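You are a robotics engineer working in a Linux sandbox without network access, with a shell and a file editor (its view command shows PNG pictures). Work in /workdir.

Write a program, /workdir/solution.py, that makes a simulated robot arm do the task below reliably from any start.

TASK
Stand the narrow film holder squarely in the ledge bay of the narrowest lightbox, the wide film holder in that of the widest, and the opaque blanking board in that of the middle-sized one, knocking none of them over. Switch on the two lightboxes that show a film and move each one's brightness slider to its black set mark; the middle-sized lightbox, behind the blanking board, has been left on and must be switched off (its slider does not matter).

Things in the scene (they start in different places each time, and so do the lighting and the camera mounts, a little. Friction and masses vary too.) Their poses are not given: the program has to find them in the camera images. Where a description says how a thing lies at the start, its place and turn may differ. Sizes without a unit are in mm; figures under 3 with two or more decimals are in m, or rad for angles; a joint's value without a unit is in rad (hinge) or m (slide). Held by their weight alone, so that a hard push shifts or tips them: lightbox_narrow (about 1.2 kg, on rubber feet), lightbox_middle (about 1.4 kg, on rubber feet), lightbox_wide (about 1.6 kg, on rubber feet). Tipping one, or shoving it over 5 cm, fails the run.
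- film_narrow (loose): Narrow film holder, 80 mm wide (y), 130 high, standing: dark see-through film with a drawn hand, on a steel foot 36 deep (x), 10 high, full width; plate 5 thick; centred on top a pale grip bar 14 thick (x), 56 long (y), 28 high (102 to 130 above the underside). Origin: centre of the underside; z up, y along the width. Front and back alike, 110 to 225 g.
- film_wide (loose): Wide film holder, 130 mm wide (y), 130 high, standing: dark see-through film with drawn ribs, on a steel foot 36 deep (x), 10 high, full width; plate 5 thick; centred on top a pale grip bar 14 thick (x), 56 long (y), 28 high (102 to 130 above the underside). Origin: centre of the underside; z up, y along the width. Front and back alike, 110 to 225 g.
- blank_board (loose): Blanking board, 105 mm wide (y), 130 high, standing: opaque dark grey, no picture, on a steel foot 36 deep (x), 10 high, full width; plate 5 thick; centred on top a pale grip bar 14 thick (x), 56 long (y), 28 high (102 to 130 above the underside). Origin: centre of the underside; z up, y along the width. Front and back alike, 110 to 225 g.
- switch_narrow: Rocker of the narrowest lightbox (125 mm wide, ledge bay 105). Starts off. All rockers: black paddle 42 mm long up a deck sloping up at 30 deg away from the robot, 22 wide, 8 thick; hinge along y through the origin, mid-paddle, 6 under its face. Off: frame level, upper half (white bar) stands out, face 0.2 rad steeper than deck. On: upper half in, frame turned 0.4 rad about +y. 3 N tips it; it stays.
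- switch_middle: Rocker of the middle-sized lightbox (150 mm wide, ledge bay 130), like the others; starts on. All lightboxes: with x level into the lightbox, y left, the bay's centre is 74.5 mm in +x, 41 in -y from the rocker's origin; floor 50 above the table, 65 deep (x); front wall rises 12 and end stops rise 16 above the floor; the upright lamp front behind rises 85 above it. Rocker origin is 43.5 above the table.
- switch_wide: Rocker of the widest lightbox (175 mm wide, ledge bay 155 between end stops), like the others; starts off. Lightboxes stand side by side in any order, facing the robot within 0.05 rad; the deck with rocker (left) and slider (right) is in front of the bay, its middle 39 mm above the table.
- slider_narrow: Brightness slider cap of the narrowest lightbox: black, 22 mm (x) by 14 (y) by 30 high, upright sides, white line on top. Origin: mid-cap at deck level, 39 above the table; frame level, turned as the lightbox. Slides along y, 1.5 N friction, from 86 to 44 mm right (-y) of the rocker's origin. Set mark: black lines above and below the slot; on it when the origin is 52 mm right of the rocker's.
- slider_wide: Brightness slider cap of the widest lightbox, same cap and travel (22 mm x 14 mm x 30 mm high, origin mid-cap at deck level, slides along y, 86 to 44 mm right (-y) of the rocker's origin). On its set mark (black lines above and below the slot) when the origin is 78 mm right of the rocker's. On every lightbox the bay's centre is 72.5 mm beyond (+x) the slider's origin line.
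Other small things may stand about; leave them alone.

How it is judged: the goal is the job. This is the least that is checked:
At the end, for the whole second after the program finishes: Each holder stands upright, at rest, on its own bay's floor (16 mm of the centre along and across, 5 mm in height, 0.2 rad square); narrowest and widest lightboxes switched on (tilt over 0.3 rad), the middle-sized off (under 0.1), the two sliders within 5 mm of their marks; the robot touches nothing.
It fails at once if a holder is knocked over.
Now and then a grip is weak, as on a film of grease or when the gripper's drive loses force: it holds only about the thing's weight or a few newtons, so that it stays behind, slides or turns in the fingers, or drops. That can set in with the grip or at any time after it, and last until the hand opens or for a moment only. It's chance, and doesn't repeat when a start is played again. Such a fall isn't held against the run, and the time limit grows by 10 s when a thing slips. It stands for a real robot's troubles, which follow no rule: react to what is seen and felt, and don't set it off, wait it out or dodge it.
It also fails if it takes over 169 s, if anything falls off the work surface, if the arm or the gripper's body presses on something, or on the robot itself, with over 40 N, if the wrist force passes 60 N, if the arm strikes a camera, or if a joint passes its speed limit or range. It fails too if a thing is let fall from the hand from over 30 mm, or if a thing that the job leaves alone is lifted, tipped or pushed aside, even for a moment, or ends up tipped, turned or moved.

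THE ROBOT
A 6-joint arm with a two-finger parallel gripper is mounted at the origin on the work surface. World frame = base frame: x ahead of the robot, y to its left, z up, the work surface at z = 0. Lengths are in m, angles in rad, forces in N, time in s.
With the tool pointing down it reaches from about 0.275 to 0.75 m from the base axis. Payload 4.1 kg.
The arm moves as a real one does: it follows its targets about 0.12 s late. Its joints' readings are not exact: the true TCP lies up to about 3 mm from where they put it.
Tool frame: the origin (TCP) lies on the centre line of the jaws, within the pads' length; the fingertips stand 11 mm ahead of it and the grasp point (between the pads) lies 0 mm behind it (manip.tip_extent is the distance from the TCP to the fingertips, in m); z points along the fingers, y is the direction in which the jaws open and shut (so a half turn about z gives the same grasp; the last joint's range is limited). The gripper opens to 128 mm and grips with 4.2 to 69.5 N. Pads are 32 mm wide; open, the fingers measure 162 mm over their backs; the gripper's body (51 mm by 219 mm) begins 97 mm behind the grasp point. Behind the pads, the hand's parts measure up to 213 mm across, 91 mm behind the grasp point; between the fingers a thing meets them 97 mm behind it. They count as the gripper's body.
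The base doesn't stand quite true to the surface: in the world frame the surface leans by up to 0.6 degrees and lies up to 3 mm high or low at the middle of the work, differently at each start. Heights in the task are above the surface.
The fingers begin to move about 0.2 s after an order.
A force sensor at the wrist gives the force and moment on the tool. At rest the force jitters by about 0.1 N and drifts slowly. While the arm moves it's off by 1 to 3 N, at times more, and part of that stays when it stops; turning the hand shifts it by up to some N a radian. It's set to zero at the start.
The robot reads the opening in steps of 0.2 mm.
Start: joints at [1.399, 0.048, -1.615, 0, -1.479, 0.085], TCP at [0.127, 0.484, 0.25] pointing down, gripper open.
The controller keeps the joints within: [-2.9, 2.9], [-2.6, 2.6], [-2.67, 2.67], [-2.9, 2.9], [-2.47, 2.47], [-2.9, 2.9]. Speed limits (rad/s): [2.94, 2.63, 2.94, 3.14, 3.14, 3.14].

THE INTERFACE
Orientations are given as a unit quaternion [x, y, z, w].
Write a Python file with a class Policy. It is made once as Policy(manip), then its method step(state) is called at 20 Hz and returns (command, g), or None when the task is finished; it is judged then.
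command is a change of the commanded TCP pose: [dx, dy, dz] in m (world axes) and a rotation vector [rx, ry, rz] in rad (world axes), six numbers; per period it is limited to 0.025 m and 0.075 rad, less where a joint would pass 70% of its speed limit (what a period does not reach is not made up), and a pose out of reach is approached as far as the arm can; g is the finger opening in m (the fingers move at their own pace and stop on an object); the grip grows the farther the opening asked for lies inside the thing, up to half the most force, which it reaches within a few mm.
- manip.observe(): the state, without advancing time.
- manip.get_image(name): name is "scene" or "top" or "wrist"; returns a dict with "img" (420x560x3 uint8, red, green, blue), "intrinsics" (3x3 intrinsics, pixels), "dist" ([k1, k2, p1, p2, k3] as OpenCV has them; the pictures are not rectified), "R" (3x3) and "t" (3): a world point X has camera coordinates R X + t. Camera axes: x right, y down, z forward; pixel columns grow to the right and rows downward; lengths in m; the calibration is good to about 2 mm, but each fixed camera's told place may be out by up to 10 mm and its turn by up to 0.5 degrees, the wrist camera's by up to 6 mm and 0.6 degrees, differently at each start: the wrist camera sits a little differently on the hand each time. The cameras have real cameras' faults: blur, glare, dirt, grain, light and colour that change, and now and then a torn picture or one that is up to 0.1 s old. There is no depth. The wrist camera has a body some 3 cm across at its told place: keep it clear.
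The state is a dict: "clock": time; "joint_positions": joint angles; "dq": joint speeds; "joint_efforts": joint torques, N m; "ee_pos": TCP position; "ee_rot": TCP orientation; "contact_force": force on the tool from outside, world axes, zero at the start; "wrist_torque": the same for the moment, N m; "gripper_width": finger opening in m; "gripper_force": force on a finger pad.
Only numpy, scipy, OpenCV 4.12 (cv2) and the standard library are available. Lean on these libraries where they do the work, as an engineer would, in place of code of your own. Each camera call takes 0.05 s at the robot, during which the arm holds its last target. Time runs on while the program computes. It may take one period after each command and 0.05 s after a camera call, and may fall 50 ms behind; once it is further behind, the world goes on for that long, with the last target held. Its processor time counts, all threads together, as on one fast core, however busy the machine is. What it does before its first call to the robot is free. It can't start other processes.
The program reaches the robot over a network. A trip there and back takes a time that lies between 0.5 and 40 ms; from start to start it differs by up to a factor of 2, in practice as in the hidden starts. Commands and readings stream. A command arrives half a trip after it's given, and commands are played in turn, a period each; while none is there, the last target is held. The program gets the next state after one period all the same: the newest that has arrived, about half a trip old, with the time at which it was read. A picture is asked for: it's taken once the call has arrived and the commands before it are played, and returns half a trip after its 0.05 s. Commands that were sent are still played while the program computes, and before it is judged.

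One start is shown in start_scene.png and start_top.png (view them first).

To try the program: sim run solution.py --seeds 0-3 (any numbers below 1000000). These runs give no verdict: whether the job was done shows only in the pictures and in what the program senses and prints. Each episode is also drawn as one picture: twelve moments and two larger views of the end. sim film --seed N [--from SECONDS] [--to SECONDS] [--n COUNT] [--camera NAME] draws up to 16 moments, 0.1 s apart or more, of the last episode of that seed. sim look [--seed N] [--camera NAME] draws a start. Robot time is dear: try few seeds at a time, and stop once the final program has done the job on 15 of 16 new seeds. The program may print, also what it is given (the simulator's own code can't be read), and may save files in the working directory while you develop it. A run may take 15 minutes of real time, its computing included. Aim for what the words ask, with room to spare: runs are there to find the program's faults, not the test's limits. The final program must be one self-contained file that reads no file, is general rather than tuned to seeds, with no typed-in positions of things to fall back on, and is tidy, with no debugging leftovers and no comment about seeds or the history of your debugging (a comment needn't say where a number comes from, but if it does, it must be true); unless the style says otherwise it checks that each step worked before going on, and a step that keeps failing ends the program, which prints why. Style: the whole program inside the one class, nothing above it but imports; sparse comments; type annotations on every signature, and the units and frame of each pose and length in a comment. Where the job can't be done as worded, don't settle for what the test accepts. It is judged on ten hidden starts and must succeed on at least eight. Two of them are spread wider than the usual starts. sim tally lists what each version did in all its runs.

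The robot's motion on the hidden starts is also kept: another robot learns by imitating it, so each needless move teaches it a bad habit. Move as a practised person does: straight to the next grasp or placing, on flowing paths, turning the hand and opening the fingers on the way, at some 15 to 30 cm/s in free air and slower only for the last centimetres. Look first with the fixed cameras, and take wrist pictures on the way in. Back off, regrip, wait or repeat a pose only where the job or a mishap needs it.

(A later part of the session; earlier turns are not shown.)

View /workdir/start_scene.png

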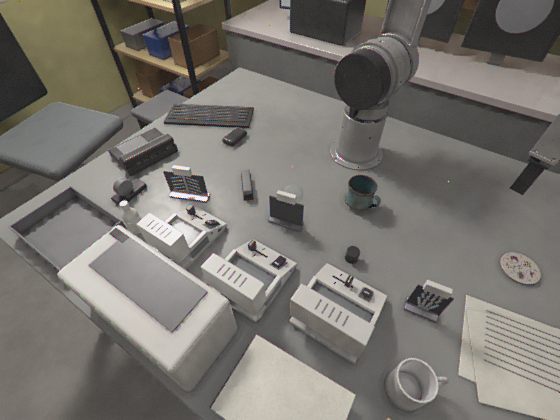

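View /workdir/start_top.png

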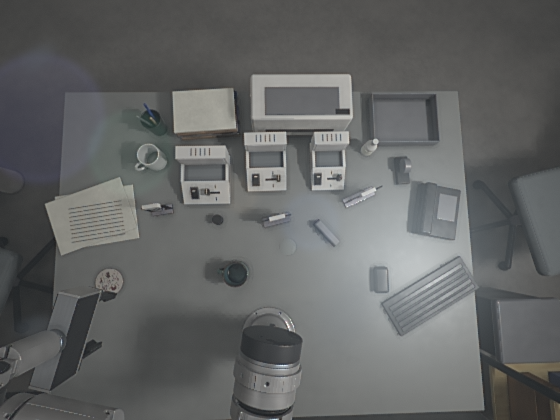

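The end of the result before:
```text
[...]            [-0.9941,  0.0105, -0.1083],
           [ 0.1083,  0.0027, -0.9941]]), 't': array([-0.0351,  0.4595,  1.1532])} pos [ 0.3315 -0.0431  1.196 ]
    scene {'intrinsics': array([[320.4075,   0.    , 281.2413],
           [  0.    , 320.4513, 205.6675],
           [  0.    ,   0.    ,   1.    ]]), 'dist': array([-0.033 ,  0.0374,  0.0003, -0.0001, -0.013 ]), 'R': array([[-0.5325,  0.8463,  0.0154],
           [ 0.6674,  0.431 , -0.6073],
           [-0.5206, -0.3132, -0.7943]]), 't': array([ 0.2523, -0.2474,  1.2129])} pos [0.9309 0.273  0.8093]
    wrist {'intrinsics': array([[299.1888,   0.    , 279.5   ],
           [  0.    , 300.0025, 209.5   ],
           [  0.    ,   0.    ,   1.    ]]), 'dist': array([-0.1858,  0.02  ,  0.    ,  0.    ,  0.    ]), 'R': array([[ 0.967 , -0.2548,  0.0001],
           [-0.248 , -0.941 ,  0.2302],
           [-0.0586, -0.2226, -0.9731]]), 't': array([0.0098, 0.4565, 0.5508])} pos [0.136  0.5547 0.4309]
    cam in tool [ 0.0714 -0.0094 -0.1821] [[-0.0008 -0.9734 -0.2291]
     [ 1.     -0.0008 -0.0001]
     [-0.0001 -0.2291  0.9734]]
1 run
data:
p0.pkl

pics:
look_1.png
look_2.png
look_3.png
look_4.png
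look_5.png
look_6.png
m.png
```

```bash
cd /workdir; cat > probe1.py <<'E'
import numpy as np, pickle, time, os, glob
from scipy.spatial.transform import Rotation as Ro
np.set_printoptions(precision=4,suppress=True)
class Policy:
    def __init__(s,m):
        s.m=m; s.gen=s.run(); s.g=0.128; s.log=[]; s.tr=[]
    def step(s,st):
        s.st=st; s.tr.append((st,getattr(s,'p',None)))
        return next(s.gen,None)
    def shot(s,n,tag):
        im=s.m.get_image(n); s.log.append(dict(im,name=n,tag=tag,st=s.m.observe(),st0=s.st))
    def go(s,p,yaw,shots=False):
        p=np.array(p); R1=Ro.from_euler('z',yaw)*Ro.from_euler('x',np.pi)
        rv=(R1*s.R.inv()).as_rotvec(); d=p-s.p
        n=int(max(np.linalg.norm(d)/0.25,np.linalg.norm(rv)/0.8,0.3)*1.5/0.05)
        u=np.linspace(0,1,n+1); u=u*u*(3-2*u); p0=s.p
        for i,k in enumerate(np.diff(u)):
            s.p=p0+d*u[i+1]
            yield np.r_[d*k,rv*k],s.g
            if shots and i%5==4: s.shot('wrist','mv')
        s.R=R1
        for i in range(7): yield np.zeros(6),s.g
    def run(s):
        s.p=s.st['ee_pos'].copy(); s.R=Ro.from_quat(s.st['ee_rot'])
        for n in ['top','scene','wrist','top','scene']: s.shot(n,'start')
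        for p,yaw,g in [((.42,.36,.24),0.5,.128),((.5,.2,.2),0,.06),((.52,.02,.16),0,0.0),((.5,-.17,.2),0,.04),((.43,-.35,.22),-1.57,.06),((.43,0,.22),-1.57,.06)]:
            s.g=g
            yield from s.go(p,yaw,shots=p[1]==.2)
            s.shot('wrist','rest'); print(s.st['ee_pos']-s.p,s.st['joint_positions'],s.st['contact_force'],s.st['gripper_width'])
        k=len(glob.glob('data/a*.pkl'))
        pickle.dump((s.log,s.tr),open(f'data/a{k}.pkl','wb'))
E
for s in 0 1 2; do sim run probe1.py --seeds $s; done; ls data pics
```

```text
seed 0: ran (14.42 s, 0.08 s of it while the program computed)
  peaks (forces smoothed over 0.04 s; joint_speed as a share of its limit): {'wrist_N': 1.96, 'joint_speed': 0.2}
  printed:
    [-0.0001  0.0007  0.0009] [ 0.7865  0.1954 -1.4716 -0.0002 -1.4728  0.2861] [ 1.4534 -1.1229 -0.3513] 0.127968
    [-0.      0.0007  0.0003] [ 0.4612  0.1721 -1.5833 -0.001  -1.3857  0.4605] [ 2.1263 -2.2755 -0.0031] 0.060078
    [-0.0001  0.001   0.0003] [ 0.1221  0.1473 -1.6961 -0.0001 -1.2975  0.1211] [ 2.4187 -2.3933  0.0641] 0.000372
    [0.0001 0.001  0.0002] [-0.2455  0.1427 -1.6162  0.0002 -1.3821 -0.2467] [ 2.2724 -1.9213 -0.0963] 0.03999
    [0.0001 0.0006 0.0005] [-0.6051  0.205  -1.5033 -0.0008 -1.4327  0.965 ] [-0.2311 -5.5101 -0.0943] 0.060078
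    [0.     0.0002 0.0004] [ 0.1003 -0.1363 -1.8537 -0.0011 -1.4245  1.6711] [-0.2228 -5.6088  0.0985] 0.060078
seed 0 drawn, picture: /workdir/pics/film_2_0.png
1 run
seed 1: ran (14.33 s)
  peaks (forces smoothed over 0.04 s; joint_speed as a share of its limit): {'wrist_N': 1.8, 'joint_speed': 0.2}
  printed:
    [-0.0002  0.0002  0.0004] [ 0.7858  0.1957 -1.4723  0.0001 -1.4728  0.2854] [-1.5128  0.2824 -0.0616] 0.127968
    [-0.0001  0.0003 -0.0002] [ 0.4603  0.1727 -1.5835 -0.0005 -1.3857  0.4595] [-2.3719  0.4403 -0.0123] 0.060078
    [-0.0002  0.0006 -0.0002] [ 0.1212  0.1486 -1.6958 -0.     -1.2976  0.1201] [-2.3523  0.3764  0.0851] 0.000372
    [ 0.      0.0006 -0.0003] [-0.2462  0.1442 -1.6157  0.     -1.3822 -0.2473] [-2.2256 -0.0194 -0.0397] 0.03999
    [ 0.      0.0001 -0.    ] [-0.6064  0.2066 -1.5024  0.     -1.4327  0.9636] [-2.4539  2.8217 -0.0423] 0.060078
    [-0.     -0.0002 -0.0001] [ 0.0982 -0.1362 -1.8546  0.     -1.4235  1.6689] [-2.421   2.763   0.0497] 0.060078
seed 1 drawn, picture: /workdir/pics/film_3_1.png
1 run
seed 2: ran (14.34 s)
  peaks (forces smoothed over 0.04 s; joint_speed as a share of its limit): {'wrist_N': 1.9, 'joint_speed': 0.2}
  printed:
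    [-0.0001  0.0007  0.0009] [ 0.7865  0.1954 -1.4716 -0.0002 -1.4728  0.2861] [-0.6024 -0.4484 -0.1262] 0.127968
    [0.     0.0008 0.0004] [ 0.4613  0.1721 -1.5832 -0.0009 -1.3857  0.4605] [-0.982  -0.5773  0.269 ] 0.060078
    [-0.0001  0.001   0.0003] [ 0.1221  0.1473 -1.6961 -0.0001 -1.2975  0.121 ] [-0.608  -0.5542  0.0434] 0.000372
    [0.0001 0.001  0.0003] [-0.2455  0.1427 -1.6162  0.0002 -1.3821 -0.2467] [-1.0354 -0.4997  0.2901] 0.03999
    [0.0001 0.0006 0.0005] [-0.605   0.205  -1.5033 -0.0008 -1.4327  0.965 ] [-1.2548  0.2326 -0.2464] 0.060078
    [0.     0.0002 0.0004] [ 0.1003 -0.1363 -1.8537 -0.0011 -1.4245  1.6711] [-1.251   0.0416  0.1901] 0.060078
seed 2 drawn, picture: /workdir/pics/film_4_2.png
1 run
data:
a0.pkl
a1.pkl
a2.pkl
p0.pkl

pics:
film_2_0.png
film_3_1.png
film_4_2.png
look_1.png
look_2.png
look_3.png
look_4.png
look_5.png
look_6.png
m.png
```

```bash
cd /workdir; cat > v.py <<'E'
import pickle,cv2,numpy as np
from scipy.spatial.transform import Rotation as Ro
np.set_printoptions(precision=4,suppress=True,linewidth=150)
for k in range(3):
    L,tr=pickle.load(open(f'data/a{k}.pkl','rb'))
    W=[l for l in L if l['tag']=='rest']
    I=[l['img'][:,:,::-1] for l in W]
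    cv2.imwrite(f'pics/w{k}.png',np.vstack([np.hstack(I[:3]),np.hstack(I[3:])]))
    for l in L:
        c=-l['R'].T@l['t']
        if l['name']=='wrist':
            st=l['st'];R=Ro.from_quat(st['ee_rot']).as_matrix()
            print(l['tag'],round(l['st0']['clock'],3),round(st['clock'],3),R.T@(c-st['ee_pos']),Ro.from_matrix(R.T@l['R'].T).as_rotvec(),l['intrinsics'][[0,1,0,1],[0,1,2,2]],l['dist'][:2])
        else: print(l['name'],c,l['intrinsics'][[0,1,0,1],[0,1,2,2]],l['dist'])
E
python3 v.py
```

View /workdir/pics/w0.png

View /workdir/pics/w1.png

View /workdir/pics/w2.png

```text
top [ 0.3315 -0.0431  1.196 ] [306.3142 306.3142 278.45   210.1242] [0. 0. 0. 0. 0.]
scene [0.9309 0.273  0.8093] [320.4075 320.4513 281.2413 205.6675] [-0.033   0.0374  0.0003 -0.0001 -0.013 ]
start 0.0 0.158 [ 0.0714 -0.0094 -0.1821] [-0.1815 -0.1815  1.564 ] [299.1888 300.0025 279.5    209.5   ] [-0.1858  0.02  ]
top [ 0.3315 -0.0431  1.196 ] [306.3142 306.3142 278.45   210.1242] [0. 0. 0. 0. 0.]
scene [0.9309 0.273  0.8093] [320.4075 320.4513 281.2413 205.6675] [-0.033   0.0374  0.0003 -0.0001 -0.013 ]
rest 2.517 2.567 [ 0.0714 -0.0094 -0.1821] [-0.1815 -0.1815  1.564 ] [299.1888 300.0025 279.5    209.5   ] [-0.1858  0.02  ]
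mv 2.817 2.867 [ 0.0711 -0.0176 -0.1838] [-0.1824 -0.1792  1.5452] [299.1888 300.0025 279.5    209.5   ] [-0.1858  0.02  ]
mv 3.117 3.167 [ 0.0693 -0.0239 -0.1848] [-0.1833 -0.1775  1.5305] [299.1888 300.0025 279.5    209.5   ] [-0.1858  0.02  ]
mv 3.417 3.475 [ 0.0674 -0.0229 -0.1846] [-0.1832 -0.1778  1.5321] [299.1888 300.0025 279.5    209.5   ] [-0.1858  0.02  ]
mv 3.725 3.775 [ 0.0687 -0.0158 -0.1838] [-0.1815 -0.1794  1.5484] [299.1888 300.0025 279.5    209.5   ] [-0.1858  0.02  ]
rest 4.175 4.225 [ 0.0714 -0.0093 -0.1818] [-0.182  -0.1815  1.5641] [299.1888 300.0025 279.5    209.5   ] [-0.1858  0.02  ]
rest 5.675 5.733 [ 0.0713 -0.0093 -0.182 ] [-0.1816 -0.1816  1.564 ] [299.1888 300.0025 279.5    209.5   ] [-0.1858  0.02  ]
rest 7.233 7.283 [ 0.0714 -0.0093 -0.1821] [-0.1815 -0.1815  1.5641] [299.1888 300.0025 279.5    209.5   ] [-0.1858  0.02  ]
rest 10.533 10.583 [ 0.0714 -0.0094 -0.1821] [-0.1815 -0.1816  1.564 ] [299.1888 300.0025 279.5    209.5   ] [-0.1858  0.02  ]
rest 12.983 13.042 [ 0.0714 -0.0094 -0.182 ] [-0.1815 -0.1815  1.564 ] [299.1888 300.0025 279.5    209.5   ] [-0.1858  0.02  ]
top [ 0.3189 -0.0237  1.2122] [306.3142 306.3142 278.45   210.1242] [0. 0. 0. 0. 0.]
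scene [0.9416 0.2576 0.7584] [320.4075 320.4513 281.2413 205.6675] [-0.033   0.0374  0.0003 -0.0001 -0.013 ]
start 0.0 0.158 [ 0.0714 -0.0094 -0.182 ] [-0.1815 -0.1815  1.564 ] [299.1888 300.0025 279.5    209.5   ] [-0.1858  0.02  ]
top [ 0.3189 -0.0237  1.2122] [306.3142 306.3142 278.45   210.1242] [0. 0. 0. 0. 0.]
scene [0.9416 0.2576 0.7584] [320.4075 320.4513 281.2413 205.6675] [-0.033   0.0374  0.0003 -0.0001 -0.013 ]
rest 2.508 2.558 [ 0.0714 -0.0094 -0.1821] [-0.1815 -0.1815  1.564 ] [299.1888 300.0025 279.5    209.5   ] [-0.1858  0.02  ]
mv 2.808 2.867 [ 0.0711 -0.0179 -0.1839] [-0.1823 -0.1791  1.5448] [299.1888 300.0025 279.5    209.5   ] [-0.1858  0.02  ]
mv 3.117 3.167 [ 0.0693 -0.024  -0.1848] [-0.1832 -0.1775  1.5305] [299.1888 300.0025 279.5    209.5   ] [-0.1858  0.02  ]
mv 3.417 3.467 [ 0.0674 -0.0231 -0.1846] [-0.1834 -0.1777  1.5314] [299.1888 300.0025 279.5    209.5   ] [-0.1858  0.02  ]
mv 3.717 3.767 [ 0.0687 -0.0157 -0.1837] [-0.1816 -0.1794  1.5485] [299.1888 300.0025 279.5    209.5   ] [-0.1858  0.02  ]
rest 4.167 4.225 [ 0.0714 -0.0094 -0.1819] [-0.1817 -0.1816  1.564 ] [299.1888 300.0025 279.5    209.5   ] [-0.1858  0.02  ]
rest 5.675 5.725 [ 0.0713 -0.0093 -0.182 ] [-0.1816 -0.1816  1.5641] [299.1888 300.0025 279.5    209.5   ] [-0.1858  0.02  ]
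rest 7.225 7.275 [ 0.0714 -0.0093 -0.182 ] [-0.1815 -0.1815  1.5641] [299.1888 300.0025 279.5    209.5   ] [-0.1858  0.02  ]
rest 10.525 10.575 [ 0.0714 -0.0094 -0.1821] [-0.1815 -0.1815  1.564 ] [299.1888 300.0025 279.5    209.5   ] [-0.1858  0.02  ]
rest 12.975 13.033 [ 0.0714 -0.0094 -0.182 ] [-0.1815 -0.1815  1.564 ] [299.1888 300.0025 279.5    209.5   ] [-0.1858  0.02  ]
top [ 0.3216 -0.0178  1.2203] [306.3142 306.3142 278.45   210.1242] [0. 0. 0. 0. 0.]
scene [0.9474 0.2814 0.7893] [320.4075 320.4513 281.2413 205.6675] [-0.033   0.0374  0.0003 -0.0001 -0.013 ]
start 0.0 0.158 [ 0.0714 -0.0094 -0.1821] [-0.1815 -0.1815  1.564 ] [299.1888 300.0025 279.5    209.5   ] [-0.1858  0.02  ]
top [ 0.3216 -0.0178  1.2203] [306.3142 306.3142 278.45   210.1242] [0. 0. 0. 0. 0.]
scene [0.9474 0.2814 0.7893] [320.4075 320.4513 281.2413 205.6675] [-0.033   0.0374  0.0003 -0.0001 -0.013 ]
rest 2.517 2.567 [ 0.0714 -0.0094 -0.182 ] [-0.1815 -0.1815  1.564 ] [299.1888 300.0025 279.5    209.5   ] [-0.1858  0.02  ]
mv 2.817 2.867 [ 0.0711 -0.0176 -0.1838] [-0.1824 -0.1792  1.5452] [299.1888 300.0025 279.5    209.5   ] [-0.1858  0.02  ]
mv 3.117 3.175 [ 0.0689 -0.0263 -0.1853] [-0.1835 -0.1769  1.5253] [299.1888 300.0025 279.5    209.5   ] [-0.1858  0.02  ]
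mv 3.425 3.475 [ 0.0674 -0.0232 -0.1847] [-0.1832 -0.1777  1.5314] [299.1888 300.0025 279.5    209.5   ] [-0.1858  0.02  ]
mv 3.725 3.775 [ 0.0687 -0.0157 -0.1837] [-0.1816 -0.1795  1.5485] [299.1888 300.0025 279.5    209.5   ] [-0.1858  0.02  ]
rest 4.175 4.233 [ 0.0714 -0.0094 -0.1819] [-0.1818 -0.1815  1.564 ] [299.1888 300.0025 279.5    209.5   ] [-0.1858  0.02  ]
rest 5.683 5.733 [ 0.0713 -0.0093 -0.182 ] [-0.1816 -0.1816  1.5641] [299.1888 300.0025 279.5    209.5   ] [-0.1858  0.02  ]
rest 7.233 7.283 [ 0.0714 -0.0093 -0.182 ] [-0.1815 -0.1815  1.5641] [299.1888 300.0025 279.5    209.5   ] [-0.1858  0.02  ]
rest 10.533 10.592 [ 0.0714 -0.0094 -0.182 ] [-0.1815 -0.1815  1.564 ] [299.1888 300.0025 279.5    209.5   ] [-0.1858  0.02  ]
rest 12.992 13.042 [ 0.0714 -0.0094 -0.182 ] [-0.1815 -0.1815  1.564 ] [299.1888 300.0025 279.5    209.5   ] [-0.1858  0.02  ]
```

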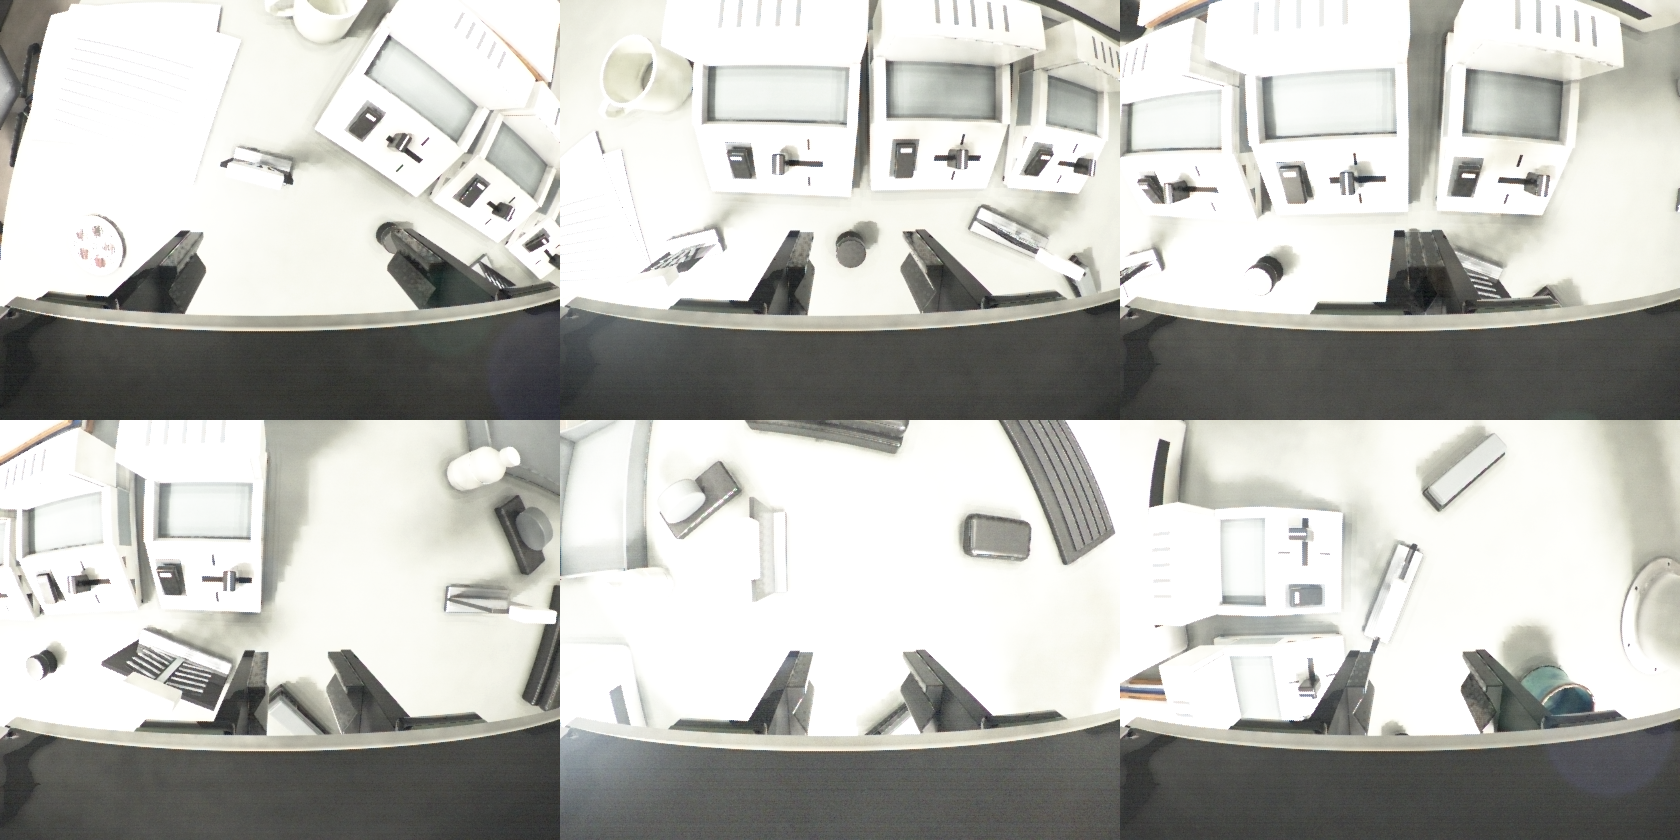

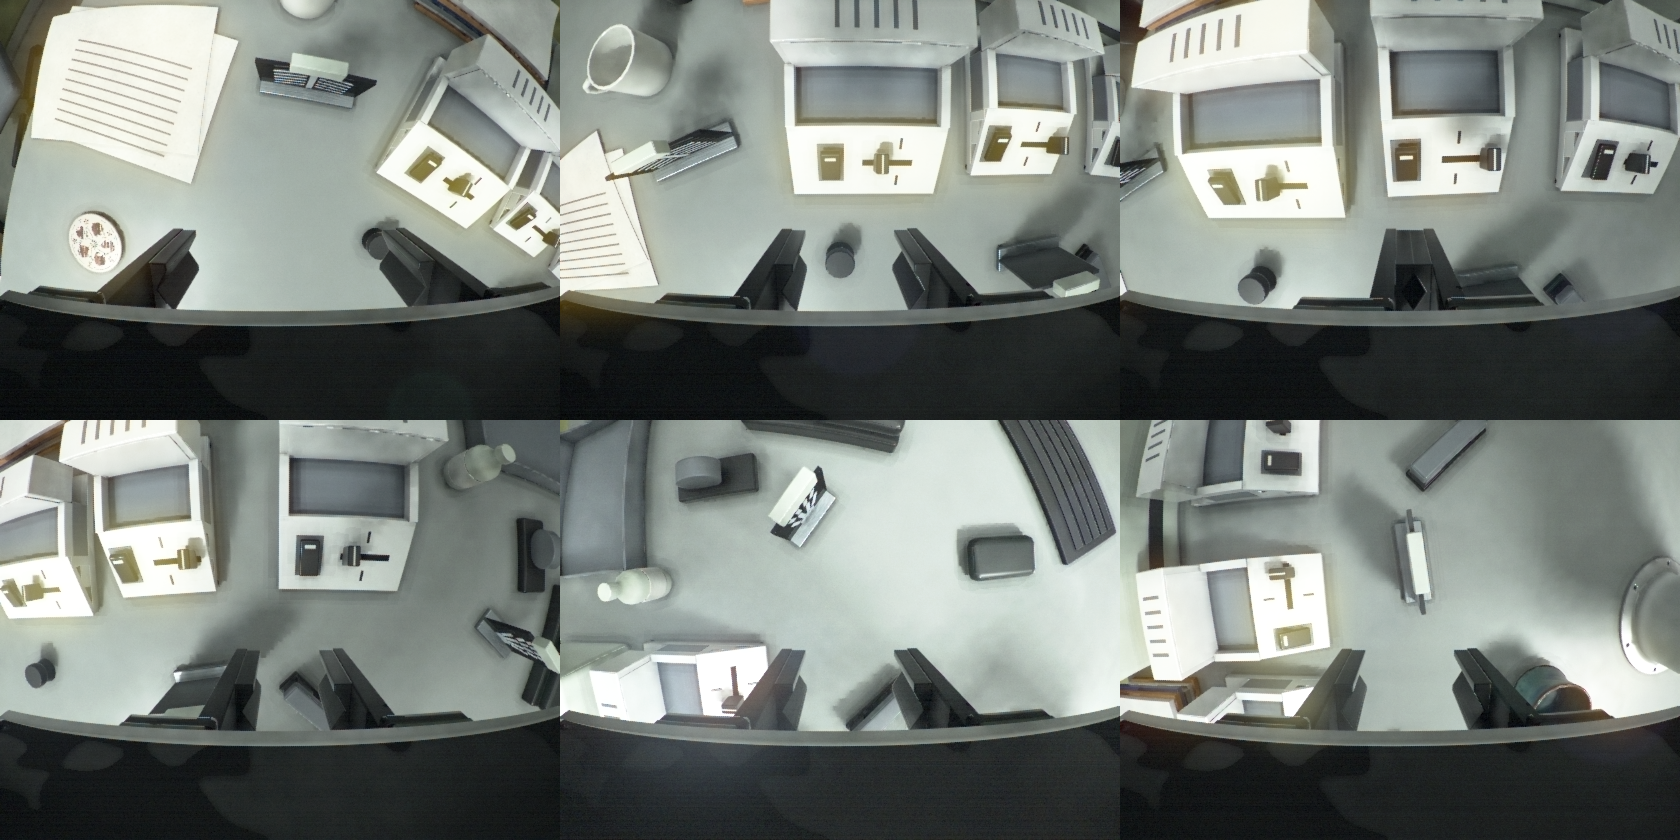

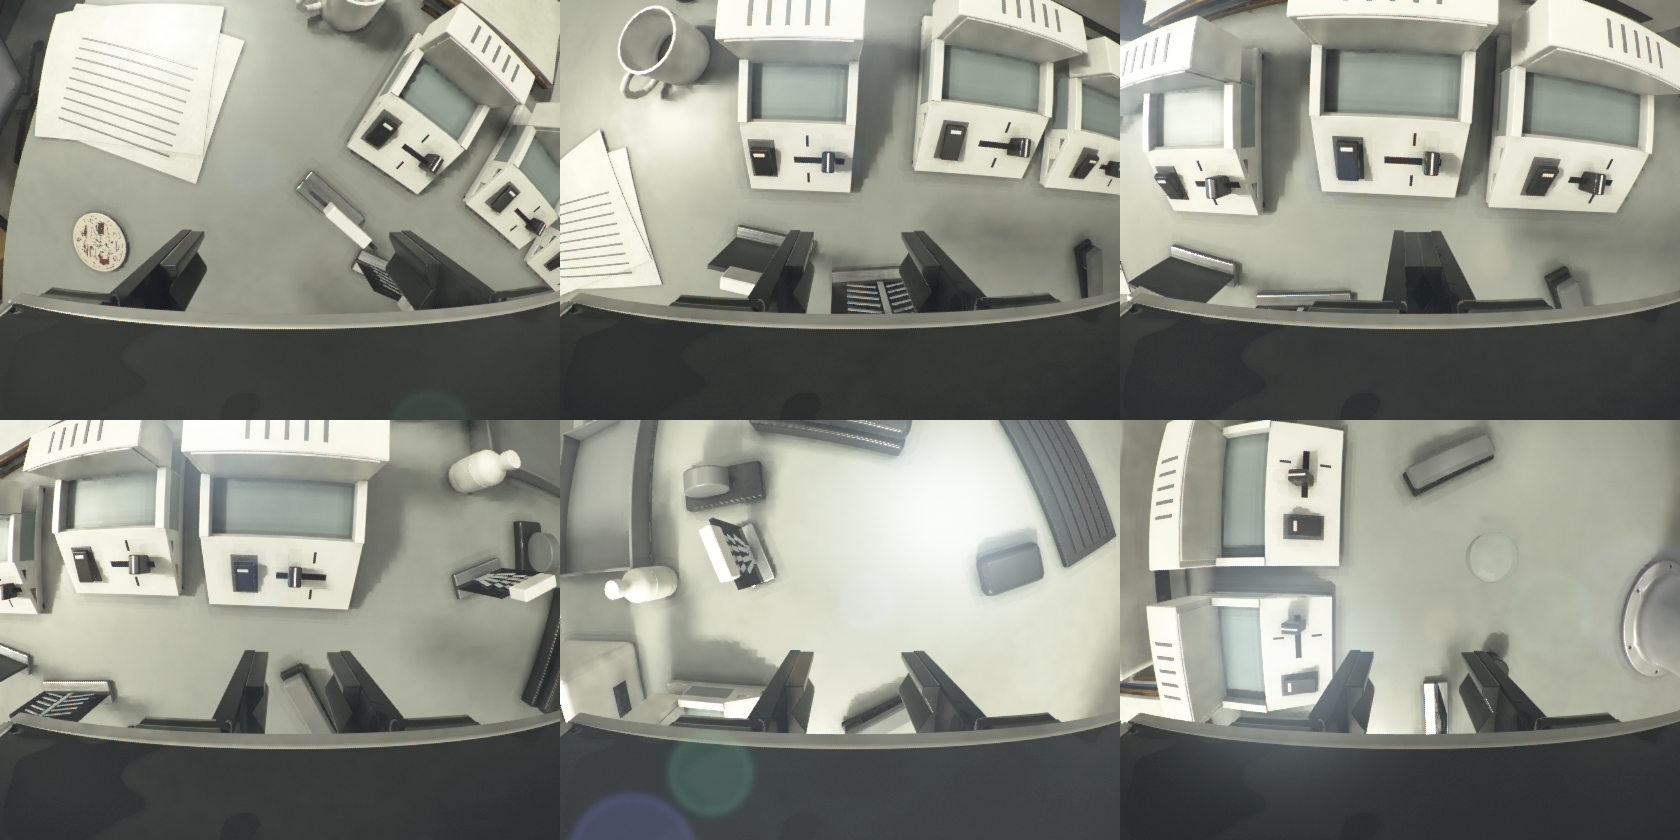

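```bash
cd /workdir; cat > util.py <<'E'
import pickle,cv2,numpy as np
from scipy.spatial.transform import Rotation as Ro
np.set_printoptions(precision=4,suppress=True,linewidth=150)
def proj(c,P):
    P=np.asarray(P,float);X=P@c['R'].T+c['t'];x=X[...,0]/X[...,2];y=X[...,1]/X[...,2];r=x*x+y*y
    k1,k2,p1,p2,k3=c['dist'];f=1+r*(k1+r*(k2+r*k3));K=c['intrinsics']
    return np.stack([K[0,0]*(x*f+2*p1*x*y+p2*(r+2*x*x))+K[0,2],K[1,1]*(y*f+p1*(r+2*y*y)+2*p2*x*y)+K[1,2]],-1)
def ortho(c,z,x0,x1,y0,y1,s):
    X,Y=np.meshgrid(np.arange(x1,x0,-s),np.arange(y1,y0,-s),indexing='ij')
    uv=proj(c,np.stack([X,Y,np.full_like(X,z)],-1)).astype(np.float32)
    return cv2.remap(np.ascontiguousarray(c['img'][:,:,::-1]),uv[...,0],uv[...,1],cv2.INTER_CUBIC)
def load(k): return pickle.load(open(f'data/{k}.pkl','rb'))
E
python3 -c "
from util import *
A=[];B=[]
for k in range(3):
    L,_=load(f'a{k}')
    A.append(ortho(L[0],.05,.3,.75,-.55,.5,.00075));B.append(cv2.resize(L[1]['img'][120:400,80:520,::-1],None,fx=2.5,fy=2.5,interpolation=cv2.INTER_CUBIC))
cv2.imwrite('pics/m.png',np.vstack(A));cv2.imwrite('pics/m2.png',np.vstack(B))
L,_=load('a2');W=[l for l in L if l['tag']=='rest']
cv2.imwrite('pics/m3.png',np.vstack([cv2.resize(W[i]['img'][:320,:,::-1],None,fx=3,fy=3,interpolation=cv2.INTER_CUBIC) for i in (2,5)]))
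"
```

View /workdir/pics/m.png

View /workdir/pics/m2.png

View /workdir/pics/m3.png

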